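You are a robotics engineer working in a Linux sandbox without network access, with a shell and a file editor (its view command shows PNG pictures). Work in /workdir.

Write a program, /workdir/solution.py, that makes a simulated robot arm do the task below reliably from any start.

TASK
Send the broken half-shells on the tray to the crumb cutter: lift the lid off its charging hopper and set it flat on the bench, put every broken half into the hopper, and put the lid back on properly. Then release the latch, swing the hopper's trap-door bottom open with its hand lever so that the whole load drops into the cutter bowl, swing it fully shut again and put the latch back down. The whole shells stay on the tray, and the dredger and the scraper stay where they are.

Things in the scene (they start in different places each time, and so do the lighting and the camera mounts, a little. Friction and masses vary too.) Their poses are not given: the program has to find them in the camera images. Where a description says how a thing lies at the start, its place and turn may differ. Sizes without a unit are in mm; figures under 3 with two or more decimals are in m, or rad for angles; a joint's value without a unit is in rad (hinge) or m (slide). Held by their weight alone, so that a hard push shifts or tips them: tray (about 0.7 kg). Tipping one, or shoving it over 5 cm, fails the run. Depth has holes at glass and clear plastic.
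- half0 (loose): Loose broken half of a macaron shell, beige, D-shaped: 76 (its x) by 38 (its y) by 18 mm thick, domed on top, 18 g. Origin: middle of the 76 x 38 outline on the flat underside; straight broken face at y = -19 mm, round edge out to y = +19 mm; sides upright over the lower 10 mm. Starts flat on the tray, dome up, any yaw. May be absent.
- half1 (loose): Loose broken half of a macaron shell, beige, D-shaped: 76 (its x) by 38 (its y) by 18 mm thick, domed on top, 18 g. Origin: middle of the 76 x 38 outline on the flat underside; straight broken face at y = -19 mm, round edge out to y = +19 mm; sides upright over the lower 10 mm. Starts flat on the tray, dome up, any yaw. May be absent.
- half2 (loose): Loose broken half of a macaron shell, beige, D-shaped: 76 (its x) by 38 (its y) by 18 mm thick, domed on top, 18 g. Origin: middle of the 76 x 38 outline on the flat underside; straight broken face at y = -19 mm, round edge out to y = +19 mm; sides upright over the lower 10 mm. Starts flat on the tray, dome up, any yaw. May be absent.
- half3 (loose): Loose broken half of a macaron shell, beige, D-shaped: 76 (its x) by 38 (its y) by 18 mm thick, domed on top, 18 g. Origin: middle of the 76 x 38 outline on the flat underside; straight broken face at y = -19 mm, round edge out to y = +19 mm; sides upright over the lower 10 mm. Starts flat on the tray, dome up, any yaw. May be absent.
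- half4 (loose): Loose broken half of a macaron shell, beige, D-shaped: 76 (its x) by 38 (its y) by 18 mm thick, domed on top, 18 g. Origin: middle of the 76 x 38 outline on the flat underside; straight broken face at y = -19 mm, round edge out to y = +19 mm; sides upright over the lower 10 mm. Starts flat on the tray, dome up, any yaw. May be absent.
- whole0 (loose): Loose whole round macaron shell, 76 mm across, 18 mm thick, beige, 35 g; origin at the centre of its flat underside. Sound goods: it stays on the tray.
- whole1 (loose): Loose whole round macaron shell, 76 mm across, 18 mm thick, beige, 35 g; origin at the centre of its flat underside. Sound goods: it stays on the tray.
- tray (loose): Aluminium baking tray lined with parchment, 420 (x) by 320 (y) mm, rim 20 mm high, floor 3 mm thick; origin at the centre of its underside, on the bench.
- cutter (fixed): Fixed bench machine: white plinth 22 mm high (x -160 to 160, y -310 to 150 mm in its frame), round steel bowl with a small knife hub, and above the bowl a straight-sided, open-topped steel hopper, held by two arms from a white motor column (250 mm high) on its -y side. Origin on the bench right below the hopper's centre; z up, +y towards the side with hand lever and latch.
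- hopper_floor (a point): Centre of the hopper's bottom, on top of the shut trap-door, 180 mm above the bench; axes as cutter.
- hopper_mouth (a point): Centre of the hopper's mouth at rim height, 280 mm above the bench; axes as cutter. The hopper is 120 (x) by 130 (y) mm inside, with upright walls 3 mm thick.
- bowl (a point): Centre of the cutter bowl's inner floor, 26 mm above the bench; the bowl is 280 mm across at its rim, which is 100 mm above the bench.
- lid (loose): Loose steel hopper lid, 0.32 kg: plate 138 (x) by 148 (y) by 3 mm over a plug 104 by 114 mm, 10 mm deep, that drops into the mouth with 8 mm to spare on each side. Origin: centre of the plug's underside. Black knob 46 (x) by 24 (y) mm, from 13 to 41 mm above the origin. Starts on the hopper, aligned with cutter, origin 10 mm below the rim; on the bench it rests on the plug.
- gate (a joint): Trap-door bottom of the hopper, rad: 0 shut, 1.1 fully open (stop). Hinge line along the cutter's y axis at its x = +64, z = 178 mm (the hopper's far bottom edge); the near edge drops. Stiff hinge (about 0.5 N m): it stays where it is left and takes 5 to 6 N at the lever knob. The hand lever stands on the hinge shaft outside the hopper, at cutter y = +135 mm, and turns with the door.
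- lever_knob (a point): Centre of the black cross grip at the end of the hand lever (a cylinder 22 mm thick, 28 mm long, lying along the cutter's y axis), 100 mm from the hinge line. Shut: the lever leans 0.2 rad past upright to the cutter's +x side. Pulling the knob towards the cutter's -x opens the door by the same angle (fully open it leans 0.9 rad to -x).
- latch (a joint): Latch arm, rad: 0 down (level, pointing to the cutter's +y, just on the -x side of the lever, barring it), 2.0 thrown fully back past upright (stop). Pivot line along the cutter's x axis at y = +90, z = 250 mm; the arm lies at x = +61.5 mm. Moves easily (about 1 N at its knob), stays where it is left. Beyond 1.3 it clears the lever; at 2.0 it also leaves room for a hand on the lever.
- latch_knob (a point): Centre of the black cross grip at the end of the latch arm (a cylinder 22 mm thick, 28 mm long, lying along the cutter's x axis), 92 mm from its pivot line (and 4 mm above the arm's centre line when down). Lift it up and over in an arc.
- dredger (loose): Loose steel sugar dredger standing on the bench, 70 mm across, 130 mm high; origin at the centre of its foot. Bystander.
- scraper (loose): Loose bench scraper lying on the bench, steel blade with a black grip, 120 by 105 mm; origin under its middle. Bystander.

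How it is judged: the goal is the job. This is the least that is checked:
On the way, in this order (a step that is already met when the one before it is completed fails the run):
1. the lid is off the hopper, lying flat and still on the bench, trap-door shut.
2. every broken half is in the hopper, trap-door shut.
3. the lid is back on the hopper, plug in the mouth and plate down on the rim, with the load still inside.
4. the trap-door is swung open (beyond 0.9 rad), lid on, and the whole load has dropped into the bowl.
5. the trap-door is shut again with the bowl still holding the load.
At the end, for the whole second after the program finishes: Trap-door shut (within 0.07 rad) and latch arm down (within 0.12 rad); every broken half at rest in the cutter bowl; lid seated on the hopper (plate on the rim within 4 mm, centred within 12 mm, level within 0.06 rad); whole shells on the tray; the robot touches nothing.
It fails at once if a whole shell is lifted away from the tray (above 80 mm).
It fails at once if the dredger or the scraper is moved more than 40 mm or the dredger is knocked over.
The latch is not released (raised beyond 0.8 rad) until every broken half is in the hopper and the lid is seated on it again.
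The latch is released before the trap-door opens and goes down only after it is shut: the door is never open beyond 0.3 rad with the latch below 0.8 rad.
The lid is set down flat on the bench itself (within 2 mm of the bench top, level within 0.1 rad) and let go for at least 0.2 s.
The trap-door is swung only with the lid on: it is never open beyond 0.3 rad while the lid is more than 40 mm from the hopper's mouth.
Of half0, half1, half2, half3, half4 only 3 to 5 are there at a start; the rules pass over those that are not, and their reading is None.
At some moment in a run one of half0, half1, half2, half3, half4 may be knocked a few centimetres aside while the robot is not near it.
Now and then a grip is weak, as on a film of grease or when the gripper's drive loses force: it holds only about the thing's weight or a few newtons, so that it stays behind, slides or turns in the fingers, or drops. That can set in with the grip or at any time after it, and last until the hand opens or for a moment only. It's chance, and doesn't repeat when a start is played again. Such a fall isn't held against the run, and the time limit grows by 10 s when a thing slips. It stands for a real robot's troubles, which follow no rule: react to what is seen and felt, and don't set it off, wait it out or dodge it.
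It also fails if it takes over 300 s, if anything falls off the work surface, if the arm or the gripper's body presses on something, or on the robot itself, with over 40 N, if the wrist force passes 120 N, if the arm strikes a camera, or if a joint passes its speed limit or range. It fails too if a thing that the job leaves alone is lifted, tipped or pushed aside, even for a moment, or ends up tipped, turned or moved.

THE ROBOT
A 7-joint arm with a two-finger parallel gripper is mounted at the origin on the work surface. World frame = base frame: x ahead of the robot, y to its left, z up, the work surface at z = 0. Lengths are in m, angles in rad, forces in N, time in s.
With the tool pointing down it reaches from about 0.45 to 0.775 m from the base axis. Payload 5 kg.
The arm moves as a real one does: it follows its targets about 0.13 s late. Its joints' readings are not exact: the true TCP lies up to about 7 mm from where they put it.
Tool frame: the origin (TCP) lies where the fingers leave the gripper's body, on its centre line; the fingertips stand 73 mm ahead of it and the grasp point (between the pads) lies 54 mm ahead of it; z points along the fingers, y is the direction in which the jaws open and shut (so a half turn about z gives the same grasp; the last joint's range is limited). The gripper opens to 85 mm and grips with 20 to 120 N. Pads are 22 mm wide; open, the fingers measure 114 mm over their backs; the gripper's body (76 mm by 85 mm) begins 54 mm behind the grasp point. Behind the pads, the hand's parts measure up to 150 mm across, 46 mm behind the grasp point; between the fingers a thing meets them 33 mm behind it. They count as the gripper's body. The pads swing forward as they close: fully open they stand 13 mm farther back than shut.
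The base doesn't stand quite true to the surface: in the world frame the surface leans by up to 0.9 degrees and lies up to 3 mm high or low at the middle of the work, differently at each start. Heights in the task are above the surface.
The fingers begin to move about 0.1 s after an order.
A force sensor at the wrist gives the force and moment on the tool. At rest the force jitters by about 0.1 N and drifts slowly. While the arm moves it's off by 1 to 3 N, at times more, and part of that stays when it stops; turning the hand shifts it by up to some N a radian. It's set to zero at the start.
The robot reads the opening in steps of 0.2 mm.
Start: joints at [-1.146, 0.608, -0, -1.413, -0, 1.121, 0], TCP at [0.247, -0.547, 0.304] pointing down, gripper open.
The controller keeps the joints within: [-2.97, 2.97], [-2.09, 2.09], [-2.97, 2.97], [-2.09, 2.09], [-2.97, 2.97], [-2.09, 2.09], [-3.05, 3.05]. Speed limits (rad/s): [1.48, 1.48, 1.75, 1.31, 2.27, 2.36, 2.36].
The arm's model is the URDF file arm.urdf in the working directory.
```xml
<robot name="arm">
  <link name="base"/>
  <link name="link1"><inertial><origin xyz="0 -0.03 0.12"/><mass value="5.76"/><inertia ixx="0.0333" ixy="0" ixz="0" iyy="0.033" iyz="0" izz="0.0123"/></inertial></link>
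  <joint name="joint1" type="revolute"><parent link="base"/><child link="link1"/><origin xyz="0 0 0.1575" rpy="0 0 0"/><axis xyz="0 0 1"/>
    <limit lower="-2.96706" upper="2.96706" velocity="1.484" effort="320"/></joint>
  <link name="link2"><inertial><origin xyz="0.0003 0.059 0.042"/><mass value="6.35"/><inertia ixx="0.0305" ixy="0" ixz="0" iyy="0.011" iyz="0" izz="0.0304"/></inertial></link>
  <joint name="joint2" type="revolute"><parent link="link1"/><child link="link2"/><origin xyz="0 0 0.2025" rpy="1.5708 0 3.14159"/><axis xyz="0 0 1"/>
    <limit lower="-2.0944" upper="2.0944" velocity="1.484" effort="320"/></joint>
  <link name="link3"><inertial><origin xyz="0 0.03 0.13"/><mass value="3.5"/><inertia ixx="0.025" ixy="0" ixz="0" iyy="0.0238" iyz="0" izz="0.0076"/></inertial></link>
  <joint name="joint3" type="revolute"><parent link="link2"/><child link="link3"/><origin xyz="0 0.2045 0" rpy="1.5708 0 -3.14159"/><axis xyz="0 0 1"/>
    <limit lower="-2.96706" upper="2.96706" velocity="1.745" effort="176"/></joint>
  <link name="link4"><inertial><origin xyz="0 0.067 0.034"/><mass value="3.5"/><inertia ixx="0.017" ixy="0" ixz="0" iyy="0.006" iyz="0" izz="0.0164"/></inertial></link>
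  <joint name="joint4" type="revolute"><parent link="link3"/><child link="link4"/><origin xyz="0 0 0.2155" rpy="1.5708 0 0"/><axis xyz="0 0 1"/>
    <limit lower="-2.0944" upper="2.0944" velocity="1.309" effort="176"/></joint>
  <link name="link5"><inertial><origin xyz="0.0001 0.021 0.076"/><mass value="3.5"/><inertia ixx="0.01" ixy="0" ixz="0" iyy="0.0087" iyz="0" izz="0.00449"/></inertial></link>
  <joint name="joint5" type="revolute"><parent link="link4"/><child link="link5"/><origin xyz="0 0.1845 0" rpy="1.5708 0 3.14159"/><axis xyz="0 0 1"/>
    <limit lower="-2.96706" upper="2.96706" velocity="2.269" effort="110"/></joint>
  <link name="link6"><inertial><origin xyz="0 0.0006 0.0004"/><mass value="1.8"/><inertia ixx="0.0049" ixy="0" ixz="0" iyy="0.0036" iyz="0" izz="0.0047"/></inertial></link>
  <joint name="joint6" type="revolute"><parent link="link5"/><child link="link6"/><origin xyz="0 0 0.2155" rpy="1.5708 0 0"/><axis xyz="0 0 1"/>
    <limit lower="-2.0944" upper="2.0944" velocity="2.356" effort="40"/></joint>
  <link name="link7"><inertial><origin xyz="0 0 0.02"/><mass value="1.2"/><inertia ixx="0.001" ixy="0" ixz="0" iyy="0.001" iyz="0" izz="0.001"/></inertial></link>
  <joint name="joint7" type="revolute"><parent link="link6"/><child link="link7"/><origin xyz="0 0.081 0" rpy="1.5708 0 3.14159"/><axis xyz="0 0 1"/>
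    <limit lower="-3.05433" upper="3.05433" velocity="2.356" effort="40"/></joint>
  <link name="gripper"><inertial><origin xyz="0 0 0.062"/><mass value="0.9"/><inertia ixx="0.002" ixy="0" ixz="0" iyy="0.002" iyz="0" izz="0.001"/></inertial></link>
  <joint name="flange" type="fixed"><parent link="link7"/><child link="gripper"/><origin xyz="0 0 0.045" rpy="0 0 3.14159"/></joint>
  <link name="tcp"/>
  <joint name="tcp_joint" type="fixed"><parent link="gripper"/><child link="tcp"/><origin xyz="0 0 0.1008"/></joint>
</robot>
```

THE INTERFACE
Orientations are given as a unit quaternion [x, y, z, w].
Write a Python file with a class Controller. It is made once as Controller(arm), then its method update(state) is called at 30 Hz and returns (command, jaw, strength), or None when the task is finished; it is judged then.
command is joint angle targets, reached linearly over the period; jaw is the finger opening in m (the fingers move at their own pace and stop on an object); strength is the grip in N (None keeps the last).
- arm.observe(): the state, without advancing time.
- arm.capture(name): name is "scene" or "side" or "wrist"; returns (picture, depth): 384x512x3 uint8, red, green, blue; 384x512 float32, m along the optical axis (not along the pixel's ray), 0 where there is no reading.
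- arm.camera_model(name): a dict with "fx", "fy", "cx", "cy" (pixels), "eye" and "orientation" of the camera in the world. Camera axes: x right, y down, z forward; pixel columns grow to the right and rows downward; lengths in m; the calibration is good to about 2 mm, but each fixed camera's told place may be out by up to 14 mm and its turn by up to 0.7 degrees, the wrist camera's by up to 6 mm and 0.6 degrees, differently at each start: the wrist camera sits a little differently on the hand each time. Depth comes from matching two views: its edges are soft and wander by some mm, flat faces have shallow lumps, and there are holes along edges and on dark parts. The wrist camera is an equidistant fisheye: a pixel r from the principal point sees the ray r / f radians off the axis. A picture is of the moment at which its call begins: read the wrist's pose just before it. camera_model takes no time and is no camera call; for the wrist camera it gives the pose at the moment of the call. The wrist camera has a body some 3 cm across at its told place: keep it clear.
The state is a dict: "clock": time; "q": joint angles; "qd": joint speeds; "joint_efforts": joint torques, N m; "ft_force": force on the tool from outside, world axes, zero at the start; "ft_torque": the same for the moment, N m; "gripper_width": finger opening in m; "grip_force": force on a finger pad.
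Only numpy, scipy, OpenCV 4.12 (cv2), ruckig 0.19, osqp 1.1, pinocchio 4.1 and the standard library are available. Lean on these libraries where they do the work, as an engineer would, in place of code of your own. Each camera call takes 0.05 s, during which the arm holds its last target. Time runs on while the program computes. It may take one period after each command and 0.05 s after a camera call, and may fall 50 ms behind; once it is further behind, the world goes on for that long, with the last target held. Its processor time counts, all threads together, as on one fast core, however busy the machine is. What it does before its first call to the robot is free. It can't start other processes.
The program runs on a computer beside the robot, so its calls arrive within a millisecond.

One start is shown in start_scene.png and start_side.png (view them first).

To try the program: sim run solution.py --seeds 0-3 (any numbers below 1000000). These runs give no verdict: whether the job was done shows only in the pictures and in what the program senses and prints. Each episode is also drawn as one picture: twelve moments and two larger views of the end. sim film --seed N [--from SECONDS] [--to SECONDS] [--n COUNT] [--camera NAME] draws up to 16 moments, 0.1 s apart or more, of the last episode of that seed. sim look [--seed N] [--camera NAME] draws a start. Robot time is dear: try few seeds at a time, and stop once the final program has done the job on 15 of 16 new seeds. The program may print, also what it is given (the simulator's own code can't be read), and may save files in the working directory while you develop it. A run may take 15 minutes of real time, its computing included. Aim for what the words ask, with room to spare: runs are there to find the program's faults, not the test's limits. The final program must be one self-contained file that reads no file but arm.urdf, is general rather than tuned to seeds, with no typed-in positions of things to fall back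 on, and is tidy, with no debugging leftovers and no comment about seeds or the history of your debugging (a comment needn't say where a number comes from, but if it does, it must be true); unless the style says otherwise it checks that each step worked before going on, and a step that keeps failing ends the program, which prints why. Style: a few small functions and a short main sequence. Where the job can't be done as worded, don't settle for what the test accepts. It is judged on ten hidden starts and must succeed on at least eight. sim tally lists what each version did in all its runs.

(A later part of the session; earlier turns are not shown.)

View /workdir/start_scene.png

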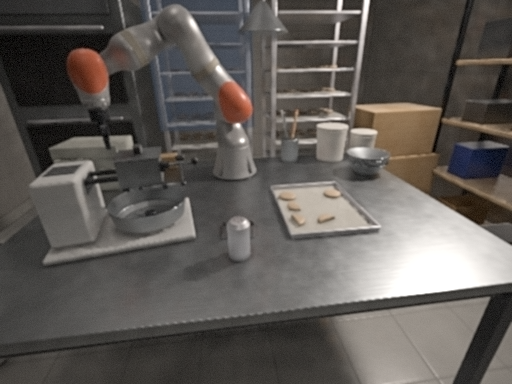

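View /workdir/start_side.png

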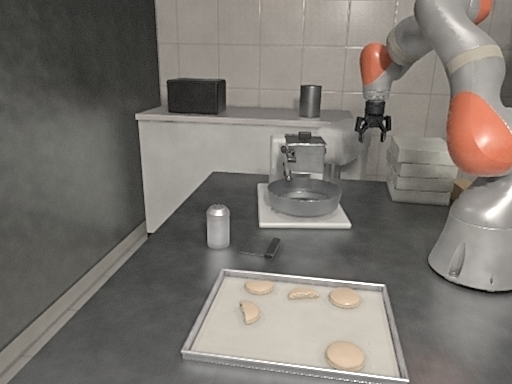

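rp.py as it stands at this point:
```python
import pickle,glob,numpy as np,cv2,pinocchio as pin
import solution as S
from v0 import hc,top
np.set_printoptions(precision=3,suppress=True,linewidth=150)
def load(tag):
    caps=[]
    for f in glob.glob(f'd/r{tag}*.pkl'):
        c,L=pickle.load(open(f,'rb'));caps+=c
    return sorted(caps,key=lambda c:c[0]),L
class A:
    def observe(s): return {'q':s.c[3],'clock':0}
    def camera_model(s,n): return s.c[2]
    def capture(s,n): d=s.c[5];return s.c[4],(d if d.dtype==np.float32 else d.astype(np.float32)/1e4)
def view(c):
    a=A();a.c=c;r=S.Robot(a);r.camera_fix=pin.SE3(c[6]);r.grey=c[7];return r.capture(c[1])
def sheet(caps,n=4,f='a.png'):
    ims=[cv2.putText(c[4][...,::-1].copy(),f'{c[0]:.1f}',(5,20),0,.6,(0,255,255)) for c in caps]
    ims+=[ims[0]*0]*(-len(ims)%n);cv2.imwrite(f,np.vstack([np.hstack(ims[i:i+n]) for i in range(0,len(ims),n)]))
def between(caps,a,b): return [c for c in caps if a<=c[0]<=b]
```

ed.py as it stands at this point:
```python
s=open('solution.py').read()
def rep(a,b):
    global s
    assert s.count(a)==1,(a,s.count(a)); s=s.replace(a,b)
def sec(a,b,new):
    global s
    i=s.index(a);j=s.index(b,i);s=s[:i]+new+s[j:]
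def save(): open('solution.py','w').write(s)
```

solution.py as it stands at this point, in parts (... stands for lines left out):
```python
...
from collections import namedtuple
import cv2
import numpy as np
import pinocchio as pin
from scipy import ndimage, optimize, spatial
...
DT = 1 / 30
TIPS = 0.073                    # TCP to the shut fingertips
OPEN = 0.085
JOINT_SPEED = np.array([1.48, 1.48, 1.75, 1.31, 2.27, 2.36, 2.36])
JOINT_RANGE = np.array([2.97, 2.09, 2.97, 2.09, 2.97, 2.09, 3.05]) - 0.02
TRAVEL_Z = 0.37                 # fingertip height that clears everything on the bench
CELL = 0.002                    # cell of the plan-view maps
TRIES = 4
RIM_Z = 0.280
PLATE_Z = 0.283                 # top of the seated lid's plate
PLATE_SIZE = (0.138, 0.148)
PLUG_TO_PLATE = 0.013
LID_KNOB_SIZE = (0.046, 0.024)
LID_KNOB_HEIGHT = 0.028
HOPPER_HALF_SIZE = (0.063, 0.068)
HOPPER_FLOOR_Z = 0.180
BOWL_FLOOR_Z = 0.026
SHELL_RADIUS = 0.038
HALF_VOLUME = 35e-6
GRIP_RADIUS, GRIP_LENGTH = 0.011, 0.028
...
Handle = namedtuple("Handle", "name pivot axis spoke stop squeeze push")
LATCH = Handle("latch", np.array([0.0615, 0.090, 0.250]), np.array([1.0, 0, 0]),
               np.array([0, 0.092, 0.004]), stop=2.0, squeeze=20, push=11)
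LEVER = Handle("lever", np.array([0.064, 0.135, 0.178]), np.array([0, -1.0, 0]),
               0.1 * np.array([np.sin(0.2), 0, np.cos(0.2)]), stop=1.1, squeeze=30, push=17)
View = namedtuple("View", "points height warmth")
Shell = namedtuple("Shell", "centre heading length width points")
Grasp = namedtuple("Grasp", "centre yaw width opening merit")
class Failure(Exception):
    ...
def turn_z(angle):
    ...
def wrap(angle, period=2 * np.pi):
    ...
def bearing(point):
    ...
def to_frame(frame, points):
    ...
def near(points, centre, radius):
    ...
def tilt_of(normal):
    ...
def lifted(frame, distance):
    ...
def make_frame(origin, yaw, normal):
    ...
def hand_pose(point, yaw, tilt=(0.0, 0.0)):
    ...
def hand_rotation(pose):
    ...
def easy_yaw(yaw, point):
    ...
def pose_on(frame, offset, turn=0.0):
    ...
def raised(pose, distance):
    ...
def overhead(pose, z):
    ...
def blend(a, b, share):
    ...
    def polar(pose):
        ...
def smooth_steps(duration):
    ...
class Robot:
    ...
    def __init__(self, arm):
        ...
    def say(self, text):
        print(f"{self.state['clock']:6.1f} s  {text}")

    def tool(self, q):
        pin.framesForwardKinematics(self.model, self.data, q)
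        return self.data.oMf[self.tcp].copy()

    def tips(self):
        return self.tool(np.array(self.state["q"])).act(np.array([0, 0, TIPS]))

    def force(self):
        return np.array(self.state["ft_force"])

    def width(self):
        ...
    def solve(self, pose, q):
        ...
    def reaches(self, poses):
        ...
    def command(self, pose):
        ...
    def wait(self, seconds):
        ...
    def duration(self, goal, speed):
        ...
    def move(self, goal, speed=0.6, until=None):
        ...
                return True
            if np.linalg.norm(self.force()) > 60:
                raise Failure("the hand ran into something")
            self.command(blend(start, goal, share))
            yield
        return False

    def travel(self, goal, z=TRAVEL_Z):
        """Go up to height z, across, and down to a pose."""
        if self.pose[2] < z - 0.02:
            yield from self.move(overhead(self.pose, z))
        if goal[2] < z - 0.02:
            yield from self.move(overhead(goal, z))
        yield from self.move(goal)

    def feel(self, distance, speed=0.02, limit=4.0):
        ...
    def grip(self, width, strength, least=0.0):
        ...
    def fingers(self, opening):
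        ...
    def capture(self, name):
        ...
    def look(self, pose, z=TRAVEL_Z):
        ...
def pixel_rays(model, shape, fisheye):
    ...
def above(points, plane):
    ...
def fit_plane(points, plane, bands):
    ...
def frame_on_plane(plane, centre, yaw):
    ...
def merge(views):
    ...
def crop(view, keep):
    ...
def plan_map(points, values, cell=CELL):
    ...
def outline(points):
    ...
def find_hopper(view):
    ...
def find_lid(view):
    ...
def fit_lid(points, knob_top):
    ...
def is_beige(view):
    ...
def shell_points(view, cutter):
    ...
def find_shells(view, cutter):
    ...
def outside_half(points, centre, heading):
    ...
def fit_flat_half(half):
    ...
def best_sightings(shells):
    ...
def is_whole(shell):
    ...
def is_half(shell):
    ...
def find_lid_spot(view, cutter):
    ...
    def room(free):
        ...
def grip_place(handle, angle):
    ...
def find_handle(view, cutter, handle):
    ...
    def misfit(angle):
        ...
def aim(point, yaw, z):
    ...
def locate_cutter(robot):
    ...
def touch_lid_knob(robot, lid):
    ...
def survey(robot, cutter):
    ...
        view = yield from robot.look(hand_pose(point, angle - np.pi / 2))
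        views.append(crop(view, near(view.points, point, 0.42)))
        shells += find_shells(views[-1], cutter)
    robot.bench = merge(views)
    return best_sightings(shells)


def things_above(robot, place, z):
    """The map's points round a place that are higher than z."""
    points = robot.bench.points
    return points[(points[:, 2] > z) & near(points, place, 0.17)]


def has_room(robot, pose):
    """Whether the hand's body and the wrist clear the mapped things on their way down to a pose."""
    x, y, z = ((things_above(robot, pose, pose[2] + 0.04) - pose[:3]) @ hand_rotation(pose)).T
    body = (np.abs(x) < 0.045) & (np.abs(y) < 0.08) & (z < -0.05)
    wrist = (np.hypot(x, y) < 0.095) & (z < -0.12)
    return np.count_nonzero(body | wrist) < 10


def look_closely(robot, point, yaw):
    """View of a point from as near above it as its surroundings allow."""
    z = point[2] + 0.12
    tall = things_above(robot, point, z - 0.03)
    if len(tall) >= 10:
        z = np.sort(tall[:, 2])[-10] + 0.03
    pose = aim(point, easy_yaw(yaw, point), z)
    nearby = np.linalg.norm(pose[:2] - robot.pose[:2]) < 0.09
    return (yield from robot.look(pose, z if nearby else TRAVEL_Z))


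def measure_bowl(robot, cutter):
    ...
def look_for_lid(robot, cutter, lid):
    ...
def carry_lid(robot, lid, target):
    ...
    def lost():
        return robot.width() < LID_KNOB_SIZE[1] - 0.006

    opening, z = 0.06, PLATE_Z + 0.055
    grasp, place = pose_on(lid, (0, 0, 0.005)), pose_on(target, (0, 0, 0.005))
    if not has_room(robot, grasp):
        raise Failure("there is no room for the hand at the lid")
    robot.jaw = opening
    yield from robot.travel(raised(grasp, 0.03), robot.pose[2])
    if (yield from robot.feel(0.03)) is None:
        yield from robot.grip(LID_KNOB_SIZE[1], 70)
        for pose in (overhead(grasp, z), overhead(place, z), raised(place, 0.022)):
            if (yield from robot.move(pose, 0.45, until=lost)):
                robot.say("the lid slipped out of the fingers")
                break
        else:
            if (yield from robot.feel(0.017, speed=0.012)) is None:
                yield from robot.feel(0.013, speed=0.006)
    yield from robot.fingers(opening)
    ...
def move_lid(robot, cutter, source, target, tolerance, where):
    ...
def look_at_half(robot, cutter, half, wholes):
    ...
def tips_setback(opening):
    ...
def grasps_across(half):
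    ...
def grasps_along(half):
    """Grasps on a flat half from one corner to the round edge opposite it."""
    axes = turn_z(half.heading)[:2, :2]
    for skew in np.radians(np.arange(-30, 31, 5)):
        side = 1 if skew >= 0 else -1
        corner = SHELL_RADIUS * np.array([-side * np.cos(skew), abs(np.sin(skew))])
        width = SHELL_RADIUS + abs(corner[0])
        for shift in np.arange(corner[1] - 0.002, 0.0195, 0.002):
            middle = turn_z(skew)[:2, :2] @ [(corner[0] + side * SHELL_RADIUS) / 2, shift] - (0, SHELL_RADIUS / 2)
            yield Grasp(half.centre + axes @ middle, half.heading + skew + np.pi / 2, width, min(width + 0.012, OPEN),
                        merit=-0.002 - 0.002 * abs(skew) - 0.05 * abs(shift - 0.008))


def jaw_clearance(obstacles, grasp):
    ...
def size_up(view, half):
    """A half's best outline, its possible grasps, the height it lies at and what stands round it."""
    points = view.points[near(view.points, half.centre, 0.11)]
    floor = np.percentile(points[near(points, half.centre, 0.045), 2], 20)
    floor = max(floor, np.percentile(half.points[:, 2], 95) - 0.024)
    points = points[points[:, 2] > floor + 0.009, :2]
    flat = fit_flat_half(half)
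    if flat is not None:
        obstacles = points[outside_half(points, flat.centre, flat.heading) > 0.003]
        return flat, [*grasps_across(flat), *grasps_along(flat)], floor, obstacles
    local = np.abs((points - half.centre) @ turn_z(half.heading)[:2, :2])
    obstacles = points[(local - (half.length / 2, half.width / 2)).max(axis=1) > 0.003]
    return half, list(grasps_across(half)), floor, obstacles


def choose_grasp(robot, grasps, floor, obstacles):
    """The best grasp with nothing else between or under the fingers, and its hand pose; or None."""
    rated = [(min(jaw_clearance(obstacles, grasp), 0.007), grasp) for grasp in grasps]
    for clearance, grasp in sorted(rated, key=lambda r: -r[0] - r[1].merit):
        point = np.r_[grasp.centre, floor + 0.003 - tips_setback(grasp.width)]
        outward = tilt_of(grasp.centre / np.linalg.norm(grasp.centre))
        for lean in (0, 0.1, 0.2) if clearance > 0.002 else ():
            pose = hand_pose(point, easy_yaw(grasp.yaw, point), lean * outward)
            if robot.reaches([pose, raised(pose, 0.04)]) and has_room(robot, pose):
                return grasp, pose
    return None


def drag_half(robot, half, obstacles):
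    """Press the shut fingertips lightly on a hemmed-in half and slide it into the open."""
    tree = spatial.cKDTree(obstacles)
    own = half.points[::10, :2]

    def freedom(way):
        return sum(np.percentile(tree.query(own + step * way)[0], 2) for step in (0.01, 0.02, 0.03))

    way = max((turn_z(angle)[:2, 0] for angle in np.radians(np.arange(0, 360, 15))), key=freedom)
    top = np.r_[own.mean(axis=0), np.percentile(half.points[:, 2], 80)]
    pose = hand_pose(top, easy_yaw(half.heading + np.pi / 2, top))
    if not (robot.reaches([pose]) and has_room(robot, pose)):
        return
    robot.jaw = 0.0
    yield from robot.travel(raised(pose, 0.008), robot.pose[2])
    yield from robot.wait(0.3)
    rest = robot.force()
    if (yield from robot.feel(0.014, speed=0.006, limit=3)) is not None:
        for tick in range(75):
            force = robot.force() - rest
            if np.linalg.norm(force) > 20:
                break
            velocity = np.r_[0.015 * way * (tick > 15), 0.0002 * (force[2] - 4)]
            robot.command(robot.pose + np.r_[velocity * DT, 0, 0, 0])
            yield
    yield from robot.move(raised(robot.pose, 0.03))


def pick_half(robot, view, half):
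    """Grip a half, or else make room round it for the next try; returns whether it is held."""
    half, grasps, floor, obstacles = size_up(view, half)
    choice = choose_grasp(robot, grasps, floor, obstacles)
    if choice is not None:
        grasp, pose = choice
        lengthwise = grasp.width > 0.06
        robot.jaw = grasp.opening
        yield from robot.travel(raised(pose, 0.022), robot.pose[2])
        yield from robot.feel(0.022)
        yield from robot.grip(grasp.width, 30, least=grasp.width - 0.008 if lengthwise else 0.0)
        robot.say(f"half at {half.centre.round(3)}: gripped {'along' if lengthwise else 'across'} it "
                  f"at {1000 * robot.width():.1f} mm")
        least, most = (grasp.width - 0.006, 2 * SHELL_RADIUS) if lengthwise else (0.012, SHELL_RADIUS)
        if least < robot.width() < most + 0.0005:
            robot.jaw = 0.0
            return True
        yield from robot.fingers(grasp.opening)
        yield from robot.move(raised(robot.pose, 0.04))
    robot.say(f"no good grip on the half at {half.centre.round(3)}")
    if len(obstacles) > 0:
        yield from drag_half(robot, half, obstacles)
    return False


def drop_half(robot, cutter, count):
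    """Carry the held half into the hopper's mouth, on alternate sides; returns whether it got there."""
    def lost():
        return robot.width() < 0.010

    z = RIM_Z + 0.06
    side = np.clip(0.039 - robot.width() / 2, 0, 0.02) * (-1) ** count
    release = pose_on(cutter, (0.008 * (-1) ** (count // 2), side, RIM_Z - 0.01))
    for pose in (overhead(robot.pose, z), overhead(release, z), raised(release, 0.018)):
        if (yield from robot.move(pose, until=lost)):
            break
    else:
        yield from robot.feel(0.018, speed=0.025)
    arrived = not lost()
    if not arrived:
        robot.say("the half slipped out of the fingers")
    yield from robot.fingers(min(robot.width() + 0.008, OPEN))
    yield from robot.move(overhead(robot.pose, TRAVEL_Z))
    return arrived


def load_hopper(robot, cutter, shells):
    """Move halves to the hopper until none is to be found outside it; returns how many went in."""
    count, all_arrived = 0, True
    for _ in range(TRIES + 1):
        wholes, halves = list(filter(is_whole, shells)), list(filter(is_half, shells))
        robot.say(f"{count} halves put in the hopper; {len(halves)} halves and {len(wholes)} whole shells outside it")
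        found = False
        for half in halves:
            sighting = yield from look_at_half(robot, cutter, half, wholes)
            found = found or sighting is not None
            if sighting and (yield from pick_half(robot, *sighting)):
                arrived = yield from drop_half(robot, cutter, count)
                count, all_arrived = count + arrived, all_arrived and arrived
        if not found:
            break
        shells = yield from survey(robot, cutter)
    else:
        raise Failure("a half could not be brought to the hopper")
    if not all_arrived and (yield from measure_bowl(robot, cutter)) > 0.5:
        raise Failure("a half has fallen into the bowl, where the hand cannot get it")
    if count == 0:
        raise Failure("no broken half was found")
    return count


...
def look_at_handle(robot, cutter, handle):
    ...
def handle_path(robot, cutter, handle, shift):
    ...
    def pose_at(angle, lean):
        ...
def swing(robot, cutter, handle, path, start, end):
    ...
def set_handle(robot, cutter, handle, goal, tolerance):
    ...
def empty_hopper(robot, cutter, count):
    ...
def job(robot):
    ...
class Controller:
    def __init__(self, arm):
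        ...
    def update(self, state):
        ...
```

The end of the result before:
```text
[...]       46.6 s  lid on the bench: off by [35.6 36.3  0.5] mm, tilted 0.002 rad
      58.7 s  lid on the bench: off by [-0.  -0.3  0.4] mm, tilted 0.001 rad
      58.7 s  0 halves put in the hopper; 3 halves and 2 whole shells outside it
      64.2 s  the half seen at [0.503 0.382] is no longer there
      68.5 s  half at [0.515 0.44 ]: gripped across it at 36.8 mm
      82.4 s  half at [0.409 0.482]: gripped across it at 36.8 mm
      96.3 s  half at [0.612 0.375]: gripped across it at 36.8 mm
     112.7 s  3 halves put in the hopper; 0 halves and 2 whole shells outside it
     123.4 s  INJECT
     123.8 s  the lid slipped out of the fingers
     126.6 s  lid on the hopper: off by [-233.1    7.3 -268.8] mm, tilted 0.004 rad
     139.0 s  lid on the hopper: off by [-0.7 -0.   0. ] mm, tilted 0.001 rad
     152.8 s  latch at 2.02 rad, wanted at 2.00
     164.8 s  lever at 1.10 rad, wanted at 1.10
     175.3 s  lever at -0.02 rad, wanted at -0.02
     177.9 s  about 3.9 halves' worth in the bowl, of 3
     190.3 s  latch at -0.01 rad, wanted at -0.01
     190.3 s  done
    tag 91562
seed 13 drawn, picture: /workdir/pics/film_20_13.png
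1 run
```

```bash
cd /workdir; python3 - <<'E'
from rp import *
caps,L=load('18898');o=between(caps,115,117)+between(caps,104,114)[2:5]
caps,L=load('34451');o+=between(caps,44,112)[:4]+between(caps,96,112)[:2]+between(caps,184,187)
sheet(o,f='b.png')
np.set_printoptions(precision=1)
for a,b in((49.5,53),(76.6,77.8)):
    M=L[(L[:,0]>a)&(L[:,0]<b)][::3];print(np.c_[M[:,0],M[:,1:4]*1000,M[:,7:10],M[:,10]*1000,M[:,11],M[:,12]*1000])
E
```

View /workdir/b.png

```text
[[ 49.5 437.7 167.7  27.1   0.    0.    0.3   0.    0.    0. ]
 [ 49.6 437.7 167.7  27.1  -0.1   0.1   0.3   0.    0.    0. ]
 [ 49.7 437.7 167.7  27.1  -0.1  -0.    0.3   0.    0.    0. ]
 [ 49.8 437.7 167.7  27.   -0.    0.2   0.3   0.    0.    0. ]
 [ 49.9 437.7 167.7  26.7   0.2   0.1   0.2   0.    0.    0. ]
 [ 50.  437.7 167.7  26.2  -0.2   0.4   0.5   0.    0.    0. ]
 [ 50.1 437.7 167.7  25.6   0.1  -0.2   0.2   0.    0.    0. ]
 [ 50.2 437.7 167.7  25.    0.1  -0.2   0.2   0.    0.    0. ]
 [ 50.3 437.7 167.7  24.4  -0.   -0.3   0.4   0.    0.    0. ]
 [ 50.4 437.7 167.7  23.8   0.   -0.1   0.3   0.    0.    0. ]
 [ 50.5 437.7 167.7  23.2   0.3   0.1   0.7   0.    0.    0. ]
 [ 50.6 437.7 167.7  22.6  -0.1  -0.1   0.4   0.    0.    0. ]
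 [ 50.7 437.7 167.7  22.    0.1  -0.5   0.2   0.    0.    0. ]
 [ 50.8 437.7 167.7  21.4  -0.3  -0.1   0.1   0.    0.    0. ]
 [ 50.9 437.7 167.7  20.8  -0.1  -0.1   0.4   0.    0.    0. ]
 [ 51.  437.7 167.7  20.2   0.1  -0.2  -0.    0.    0.    0. ]
 [ 51.1 437.7 167.7  19.6  -0.2  -0.    0.2   0.    0.    0. ]
 [ 51.2 437.7 167.7  19.   -0.6  -0.1   0.5   0.    0.    0. ]
 [ 51.3 437.7 167.7  18.7  -2.4  -1.   13.3   0.    6.7   0. ]
 [ 51.4 437.7 167.7  19.2  -0.2  -0.1   0.4   0.    0.    0. ]
 [ 51.5 437.7 167.7  19.5  -0.2  -0.2   0.1   0.    0.    0. ]
 [ 51.6 437.7 167.7  19.5  -0.3  -0.    0.3   0.    0.    0. ]
 [ 51.7 437.7 167.7  19.4  -0.4  -0.    0.3   0.    0.    0. ]
 [ 51.8 437.7 167.7  19.3  -0.1  -0.4   0.3   0.    0.    0. ]
 [ 51.9 437.3 167.7  19.2  -0.3  -0.1   0.1   0.    0.    0. ]
 [ 52.  436.  167.7  19.2  -0.1   0.1   0.2   0.    0.    0. ]
 [ 52.1 434.6 167.7  19.1   0.   -0.2  -0.4   0.    0.    0. ]
 [ 52.2 433.1 167.7  19.    0.2   0.    0.1   0.    0.    0. ]
 [ 52.3 431.6 167.7  18.9   0.1   0.    0.6   0.    0.2   0. ]
 [ 52.4 430.2 167.8  18.9   0.9  -0.    1.4   0.    0.8   0. ]
 [ 52.5 428.7 167.8  18.8   0.5   0.3   2.2   0.    1.3   0. ]
 [ 52.6 427.3 167.8  18.8   0.9   0.3   3.    0.    1.7   0. ]
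 [ 52.7 425.8 167.8  18.8   0.9  -0.2   3.9   0.    1.8   0. ]
 [ 52.8 424.3 167.8  18.7   0.9  -0.3   3.7   0.    1.8   0. ]
 [ 52.9 422.8 167.8  18.7   0.8   0.    3.8   0.    1.7   0. ]]
[[ 76.6 666.2 246.9   0.3   0.2  -0.5  -0.6  84.5   0.   84.4]
 [ 76.7 666.1 246.9  -1.2   0.1   0.1   0.3  84.5   0.   84.4]
 [ 76.8 666.1 246.9  -1.5   0.2  -0.1   0.1  84.5   0.   81.2]
 [ 76.9 666.2 246.9  -1.6   0.3  -0.2   0.1  83.1   0.   76.2]
 [ 77.  666.2 246.9  -1.6   0.2  -0.    0.2  78.2   0.   71.2]
 [ 77.1 666.2 246.9  -1.6   0.2   0.    0.3  73.    0.   64.4]
 [ 77.2 666.4 246.9  -1.1  -3.6  -2.1  18.8  68.8  28.8  64.4]
 [ 77.3 666.5 246.9  -0.9  -2.8  -2.   16.9  68.8  29.1  64.4]
 [ 77.4 666.4 246.9  -1.2   0.3   0.2  -0.3  65.2   0.   64.4]
 [ 77.5 666.2 246.9  -1.6   0.1  -0.2   0.2  64.4   0.   64.4]
 [ 77.6 666.2 246.9  -1.6   0.2   0.2   0.3  64.4   0.   84.4]
 [ 77.7 666.2 246.9  -1.6   0.1   0.    0.6  67.9   0.   84.4]]
```

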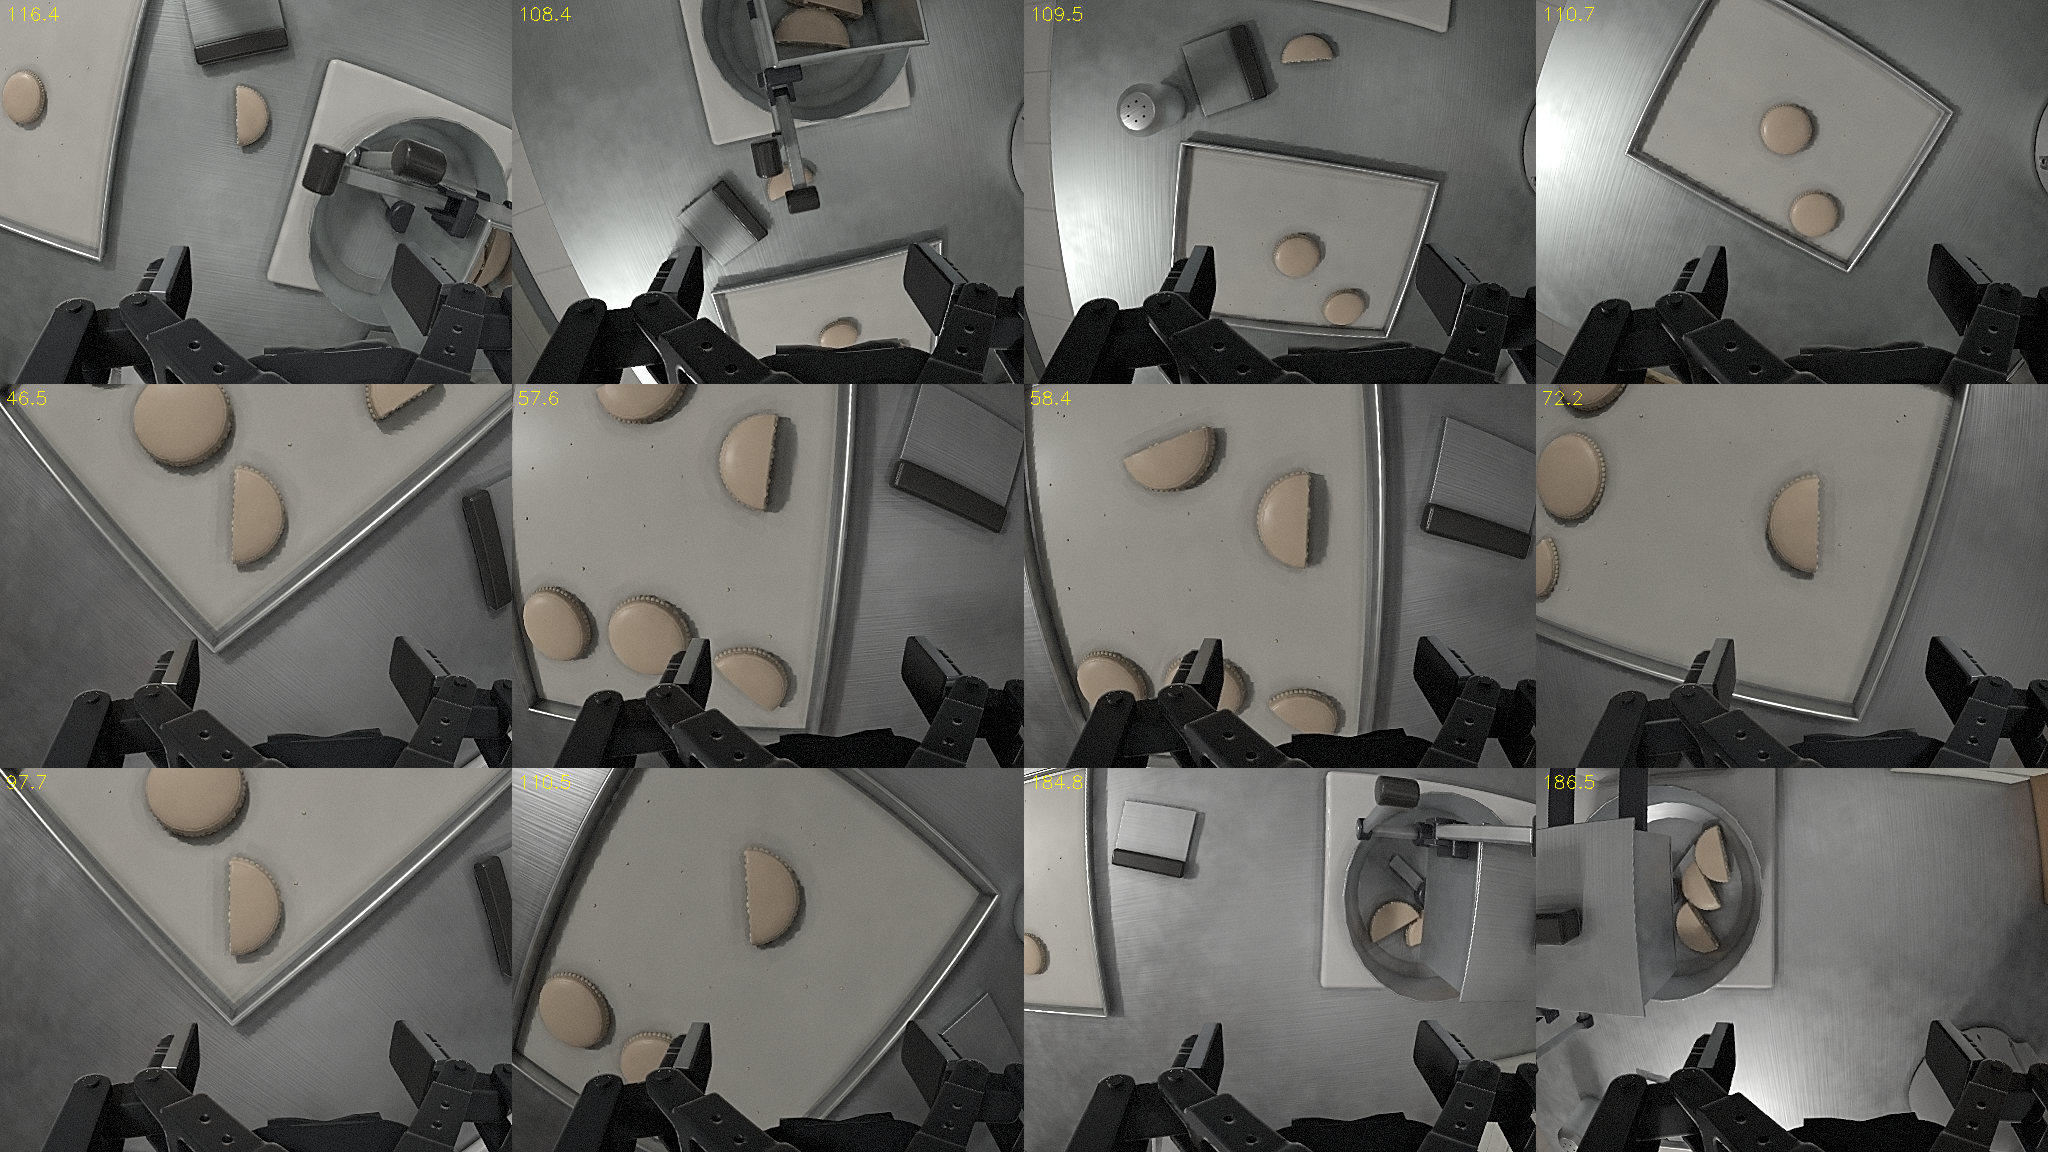

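```bash
cd /workdir; python3 - <<'E'
from ed import *
sec('def things_above(','def look_closely','''def things_above(robot, place, z, radius):
    """The map's points round a place that are higher than z."""
    points = robot.bench.points[::3]
    return points[(points[:, 2] > z) & near(points, place, radius)]


def has_room(robot, pose):
    """Whether a pose is in reach, with hand, wrist and forearm clear of the map on the way in."""
    q = robot.solve(pose, robot.q)
    if q is None:
        return False
    points = things_above(robot, pose, pose[2] + 0.04, 0.4)
    x, y, z = ((points - pose[:3]) @ hand_rotation(pose)).T
    body = (np.abs(x) < 0.045) & (np.abs(y) < 0.08) & (z < -0.05)
    wrist = (np.hypot(x, y) < 0.095) & (z < -0.12)
    start, end = robot.forearm(q)
    share = np.clip((points - start) @ (end - start) / np.sum((end - start) ** 2), 0, 1)
    forearm = np.linalg.norm(points - start - np.outer(share, end - start), axis=1) < 0.095
    return np.count_nonzero(body | wrist | forearm) < 5


''')
rep('''    tall = things_above(robot, point, z - 0.03)
    if len(tall) >= 10:
        z = np.sort(tall[:, 2])[-10] + 0.03
''','''    tall = things_above(robot, point, z - 0.03, 0.17)
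    if len(tall) >= 5:
        z = np.sort(tall[:, 2])[-5] + 0.03
''')
rep('''    def tips(self):''','''    def forearm(self, q):
        """The elbow's and the wrist's centres."""
        pin.forwardKinematics(self.model, self.data, q)
        return self.data.oMi[4].translation.copy(), self.data.oMi[6].translation.copy()

    def tips(self):''')
rep("np.arange(-30, 31, 5)","np.arange(-15, 16, 5)")
rep("np.arange(corner[1] - 0.002, 0.0195, 0.002)","np.arange(corner[1] - 0.002, 0.018, 0.002)")
sec('def choose_grasp(','def drag_half','''def way_in(robot, point, yaw):
    """The most upright hand pose at a point that has room, and where to start from at the present height."""
    leans = [(cross, lean) for cross in (0, -0.15, 0.15) for lean in 0.15 * np.arange(-4, 5)]
    yaw = easy_yaw(yaw, point)
    for cross, lean in sorted(leans, key=lambda pair: 3 * abs(pair[0]) + abs(pair[1])):
        corner_drop = np.array([0, 0, 0.025 * abs(cross) + 0.011 * abs(lean)])
        pose = hand_pose(point + corner_drop, yaw, turn_z(yaw)[:2, :2] @ (cross, lean))
        entry = raised(pose, (pose[2] - robot.pose[2]) / hand_rotation(pose)[2, 2])
        if has_room(robot, pose) and robot.reaches([entry]):
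            return pose, entry
    return None


def choose_grasp(robot, families, floor, obstacles):
    """The best grasp with nothing else between or under the fingers, and the way in to it; or None."""
    for grasps in families:
        rated = [(min(jaw_clearance(obstacles, grasp), 0.007), grasp) for grasp in grasps]
        clearance, grasp = max(rated, key=lambda pair: pair[0] + pair[1].merit)
        if clearance > 0.002:
            way = way_in(robot, np.r_[grasp.centre, floor + 0.003 - tips_setback(grasp.width - 0.002)], grasp.yaw)
            if way is not None:
                return grasp, *way
    return None


''')
rep("[*grasps_across(flat), *grasps_along(flat)]","[grasps_across(flat), grasps_along(flat)]")
rep("return half, list(grasps_across(half)), floor","return half, [grasps_across(half)], floor")
rep("merit=-0.002 - 0.002 * abs(skew)","merit=-0.004 * abs(skew)")
sec('def drag_half(','def load_hopper','''def drag_half(robot, half, obstacles):
    """Press the shut fingertips lightly on a hemmed-in half and slide it into the open."""
    tree = spatial.cKDTree(obstacles)
    own = half.points[::10]

    def freedom(direction):
        return sum(np.percentile(tree.query(own[:, :2] + step * direction)[0], 2) for step in (0.01, 0.02, 0.03))

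    direction = max((turn_z(angle)[:2, 0] for angle in np.radians(np.arange(0, 360, 15))), key=freedom)
    top = np.r_[own[:, :2].mean(axis=0), np.percentile(own[:, 2], 80)]
    way = way_in(robot, top, half.heading + np.pi / 2)
    if way is None:
        return
    pose, entry = way
    robot.jaw = 0.0
    yield from robot.follow([entry, raised(pose, 0.007)])
    yield from robot.wait(0.3)
    rest = robot.force()
    if (yield from robot.feel(0.014, speed=0.006, limit=3)) is not None:
        for tick in range(90):
            force = robot.force() - rest
            if np.linalg.norm(force) > 20:
                break
            velocity = np.r_[0.015 * direction * (tick > 30), 0.0002 * (force[2] - 4)]
            robot.command(robot.pose + np.r_[velocity * DT, 0, 0, 0])
            yield
    yield from robot.follow([raised(robot.pose, 0.03), entry])


def pick_half(robot, view, half):
    """Grip a half and return the pose to draw back to; failing that, make room round it and return None."""
    half, families, floor, obstacles = size_up(view, half)
    choice = choose_grasp(robot, families, floor, obstacles)
    if choice is not None:
        grasp, pose, entry = choice
        lengthwise = grasp.width > 0.06
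        least, most = (grasp.width - 0.010, 2 * SHELL_RADIUS) if lengthwise else (0.010, SHELL_RADIUS)
        robot.jaw = grasp.opening
        yield from robot.follow([entry, raised(pose, 0.022)])
        yield from robot.feel(0.022)
        yield from robot.grip(grasp.width, 30, least)
        robot.say(f"half at {half.centre.round(3)}: gripped {'along' if lengthwise else 'across'} it "
                  f"at {1000 * robot.width():.1f} mm")
        if least + 0.002 < robot.width() < most + 0.0005:
            robot.jaw = 0.0
            return entry
        yield from robot.fingers(grasp.opening)
        yield from robot.move(entry)
    robot.say(f"no good grip on the half at {half.centre.round(3)}")
    if len(obstacles) > 0:
        yield from drag_half(robot, half, obstacles)
    return None


def drop_half(robot, cutter, entry, count):
    """Carry the held half into the hopper's mouth, on alternate sides; returns whether it got there."""
    def lost():
        return robot.width() < 0.010

    z = RIM_Z + 0.06
    side = np.clip(0.039 - robot.width() / 2, 0, 0.02) * (-1) ** count
    release = pose_on(cutter, (0.008 * (-1) ** (count // 2), side, RIM_Z - 0.01))
    yield from robot.move(entry)
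    if not (yield from robot.follow([overhead(entry, z), overhead(release, z), raised(release, 0.018)], until=lost)):
        yield from robot.feel(0.018, speed=0.025)
    arrived = not lost()
    if not arrived:
        robot.say("the half slipped out of the fingers")
    yield from robot.fingers(min(robot.width() + 0.008, OPEN))
    yield from robot.move(overhead(robot.pose, TRAVEL_Z))
    return arrived


''')
rep('''            if sighting and (yield from pick_half(robot, *sighting)):
                arrived = yield from drop_half(robot, cutter, count)
''','''            if sighting and (entry := (yield from pick_half(robot, *sighting))) is not None:
                arrived = yield from drop_half(robot, cutter, entry, count)
''')
rep('''    def travel(self''','''    def follow(self, poses, speed=0.6, until=None):
        """Move to each pose in turn; returns True if `until` cut the way short."""
        for pose in poses:
            if (yield from self.move(pose, speed, until)):
                return True
        return False

    def travel(self''')
rep('''        for pose in (overhead(grasp, z), overhead(place, z), raised(place, 0.022)):
            if (yield from robot.move(pose, 0.45, until=lost)):
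                robot.say("the lid slipped out of the fingers")
                break
        else:
            if (yield from robot.feel(0.017, speed=0.012)) is None:
                yield from robot.feel(0.013, speed=0.006)
''','''        if (yield from robot.follow([overhead(grasp, z), overhead(place, z), raised(place, 0.022)], 0.45, lost)):
            robot.say("the lid slipped out of the fingers")
        elif (yield from robot.feel(0.017, speed=0.012)) is None:
            yield from robot.feel(0.013, speed=0.006)
''')
save()
E
grep -n "" solution.py | sed -n 175,260p
```

```text
175:        return self.state["gripper_width"]
176:
177:    def solve(self, pose, q):
178:        """Joint angles for a pose, searched from q with the elbow kept up; None if out of reach."""
179:        rotation = hand_rotation(pose)
180:        target = pose[:3] - TIPS * rotation[:, 2]
181:        q, free = q.copy(), [0, 1, 3, 4, 5, 6]
182:        q[6] = np.clip(bearing(pose) - pose[3], -3, 3)
183:        for _ in range(40):
184:            tool = self.tool(q)
185:            error = np.r_[target - tool.translation, pin.log3(rotation @ tool.rotation.T)]
186:            if error @ error < 1e-11:
187:                return q if np.all(np.abs(q) < JOINT_RANGE) else None
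188:            jac = pin.computeFrameJacobian(self.model, self.data, q, self.tcp, pin.LOCAL_WORLD_ALIGNED)[:, free]
189:            q[free] += np.clip(np.linalg.solve(jac.T @ jac + 1e-6 * np.eye(6), jac.T @ error), -0.3, 0.3)
190:        return None
191:
192:    def reaches(self, poses):
193:        return all(self.solve(pose, self.q) is not None for pose in poses)
194:
195:    def command(self, pose):
196:        q = self.solve(pose, self.q)
197:        if q is None:
198:            raise Failure(f"the arm cannot reach {pose[:3].round(3)}")
199:        step = 0.85 * JOINT_SPEED * DT
200:        self.q, self.pose = np.clip(q, self.q - step, self.q + step), pose
201:
202:    def wait(self, seconds):
203:        for _ in range(round(seconds / DT)):
204:            yield
205:
206:    def duration(self, goal, speed):
207:        """Time for a move that keeps to the fingertip speed and well within the joints' limits."""
208:        path = [self.solve(blend(self.pose, goal, s), self.q) for s in np.linspace(0, 1, 7)]
209:        if any(q is None for q in path):
210:            raise Failure(f"the arm cannot get to {goal[:3].round(3)}")
211:        joint_time = (6 * np.abs(np.diff(path, axis=0)) / (0.7 * JOINT_SPEED)).max()
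212:        distance = np.linalg.norm(goal[:3] - self.pose[:3])
213:        return max(1.875 * max(joint_time, distance / speed), np.sqrt(5.8 * distance / 2.0), 0.3)
214:
215:    def move(self, goal, speed=0.6, until=None):
216:        """Move to a pose; returns True if `until` cut the move short."""
217:        start = self.pose
218:        for share in smooth_steps(self.duration(goal, speed)):
219:            if until and until():
220:                return True
221:            if np.linalg.norm(self.force()) > 60:
222:                raise Failure("the hand ran into something")
223:            self.command(blend(start, goal, share))
224:            yield
225:        return False
226:
227:    def follow(self, poses, speed=0.6, until=None):
228:        """Move to each pose in turn; returns True if `until` cut the way short."""
229:        for pose in poses:
230:            if (yield from self.move(pose, speed, until)):
231:                return True
232:        return False
233:
234:    def travel(self, goal, z=TRAVEL_Z):
235:        """Go up to height z, across, and down to a pose."""
236:        if self.pose[2] < z - 0.02:
237:            yield from self.move(overhead(self.pose, z))
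238:        if goal[2] < z - 0.02:
239:            yield from self.move(overhead(goal, z))
240:        yield from self.move(goal)
241:
242:    def feel(self, distance, speed=0.02, limit=4.0):
243:        """Advance along the fingers; on contact, ease off and return the fingertips' place."""
244:        yield from self.wait(0.25)
245:        start, rest, along = self.pose, self.force(), hand_rotation(self.pose)[:, 2]
246:        steps = np.r_[np.arange(0, distance, speed * DT), np.full(6, distance)]
247:        for depth in steps:
248:            if (rest - self.force()) @ along > limit:
249:                contact = self.tips()
250:                self.command(raised(np.r_[contact, start[3:]], 0.1 * speed))
251:                return contact
252:            self.command(raised(start, -depth))
253:            yield
254:        return None
255:
256:    def grip(self, width, strength, least=0.0):
257:        """Close gently on a thing of about this width, to no less than `least`."""
258:        self.strength = strength
259:        for opening in np.arange(self.width(), width - 0.005, -0.05 * DT):
260:            self.jaw = opening
```

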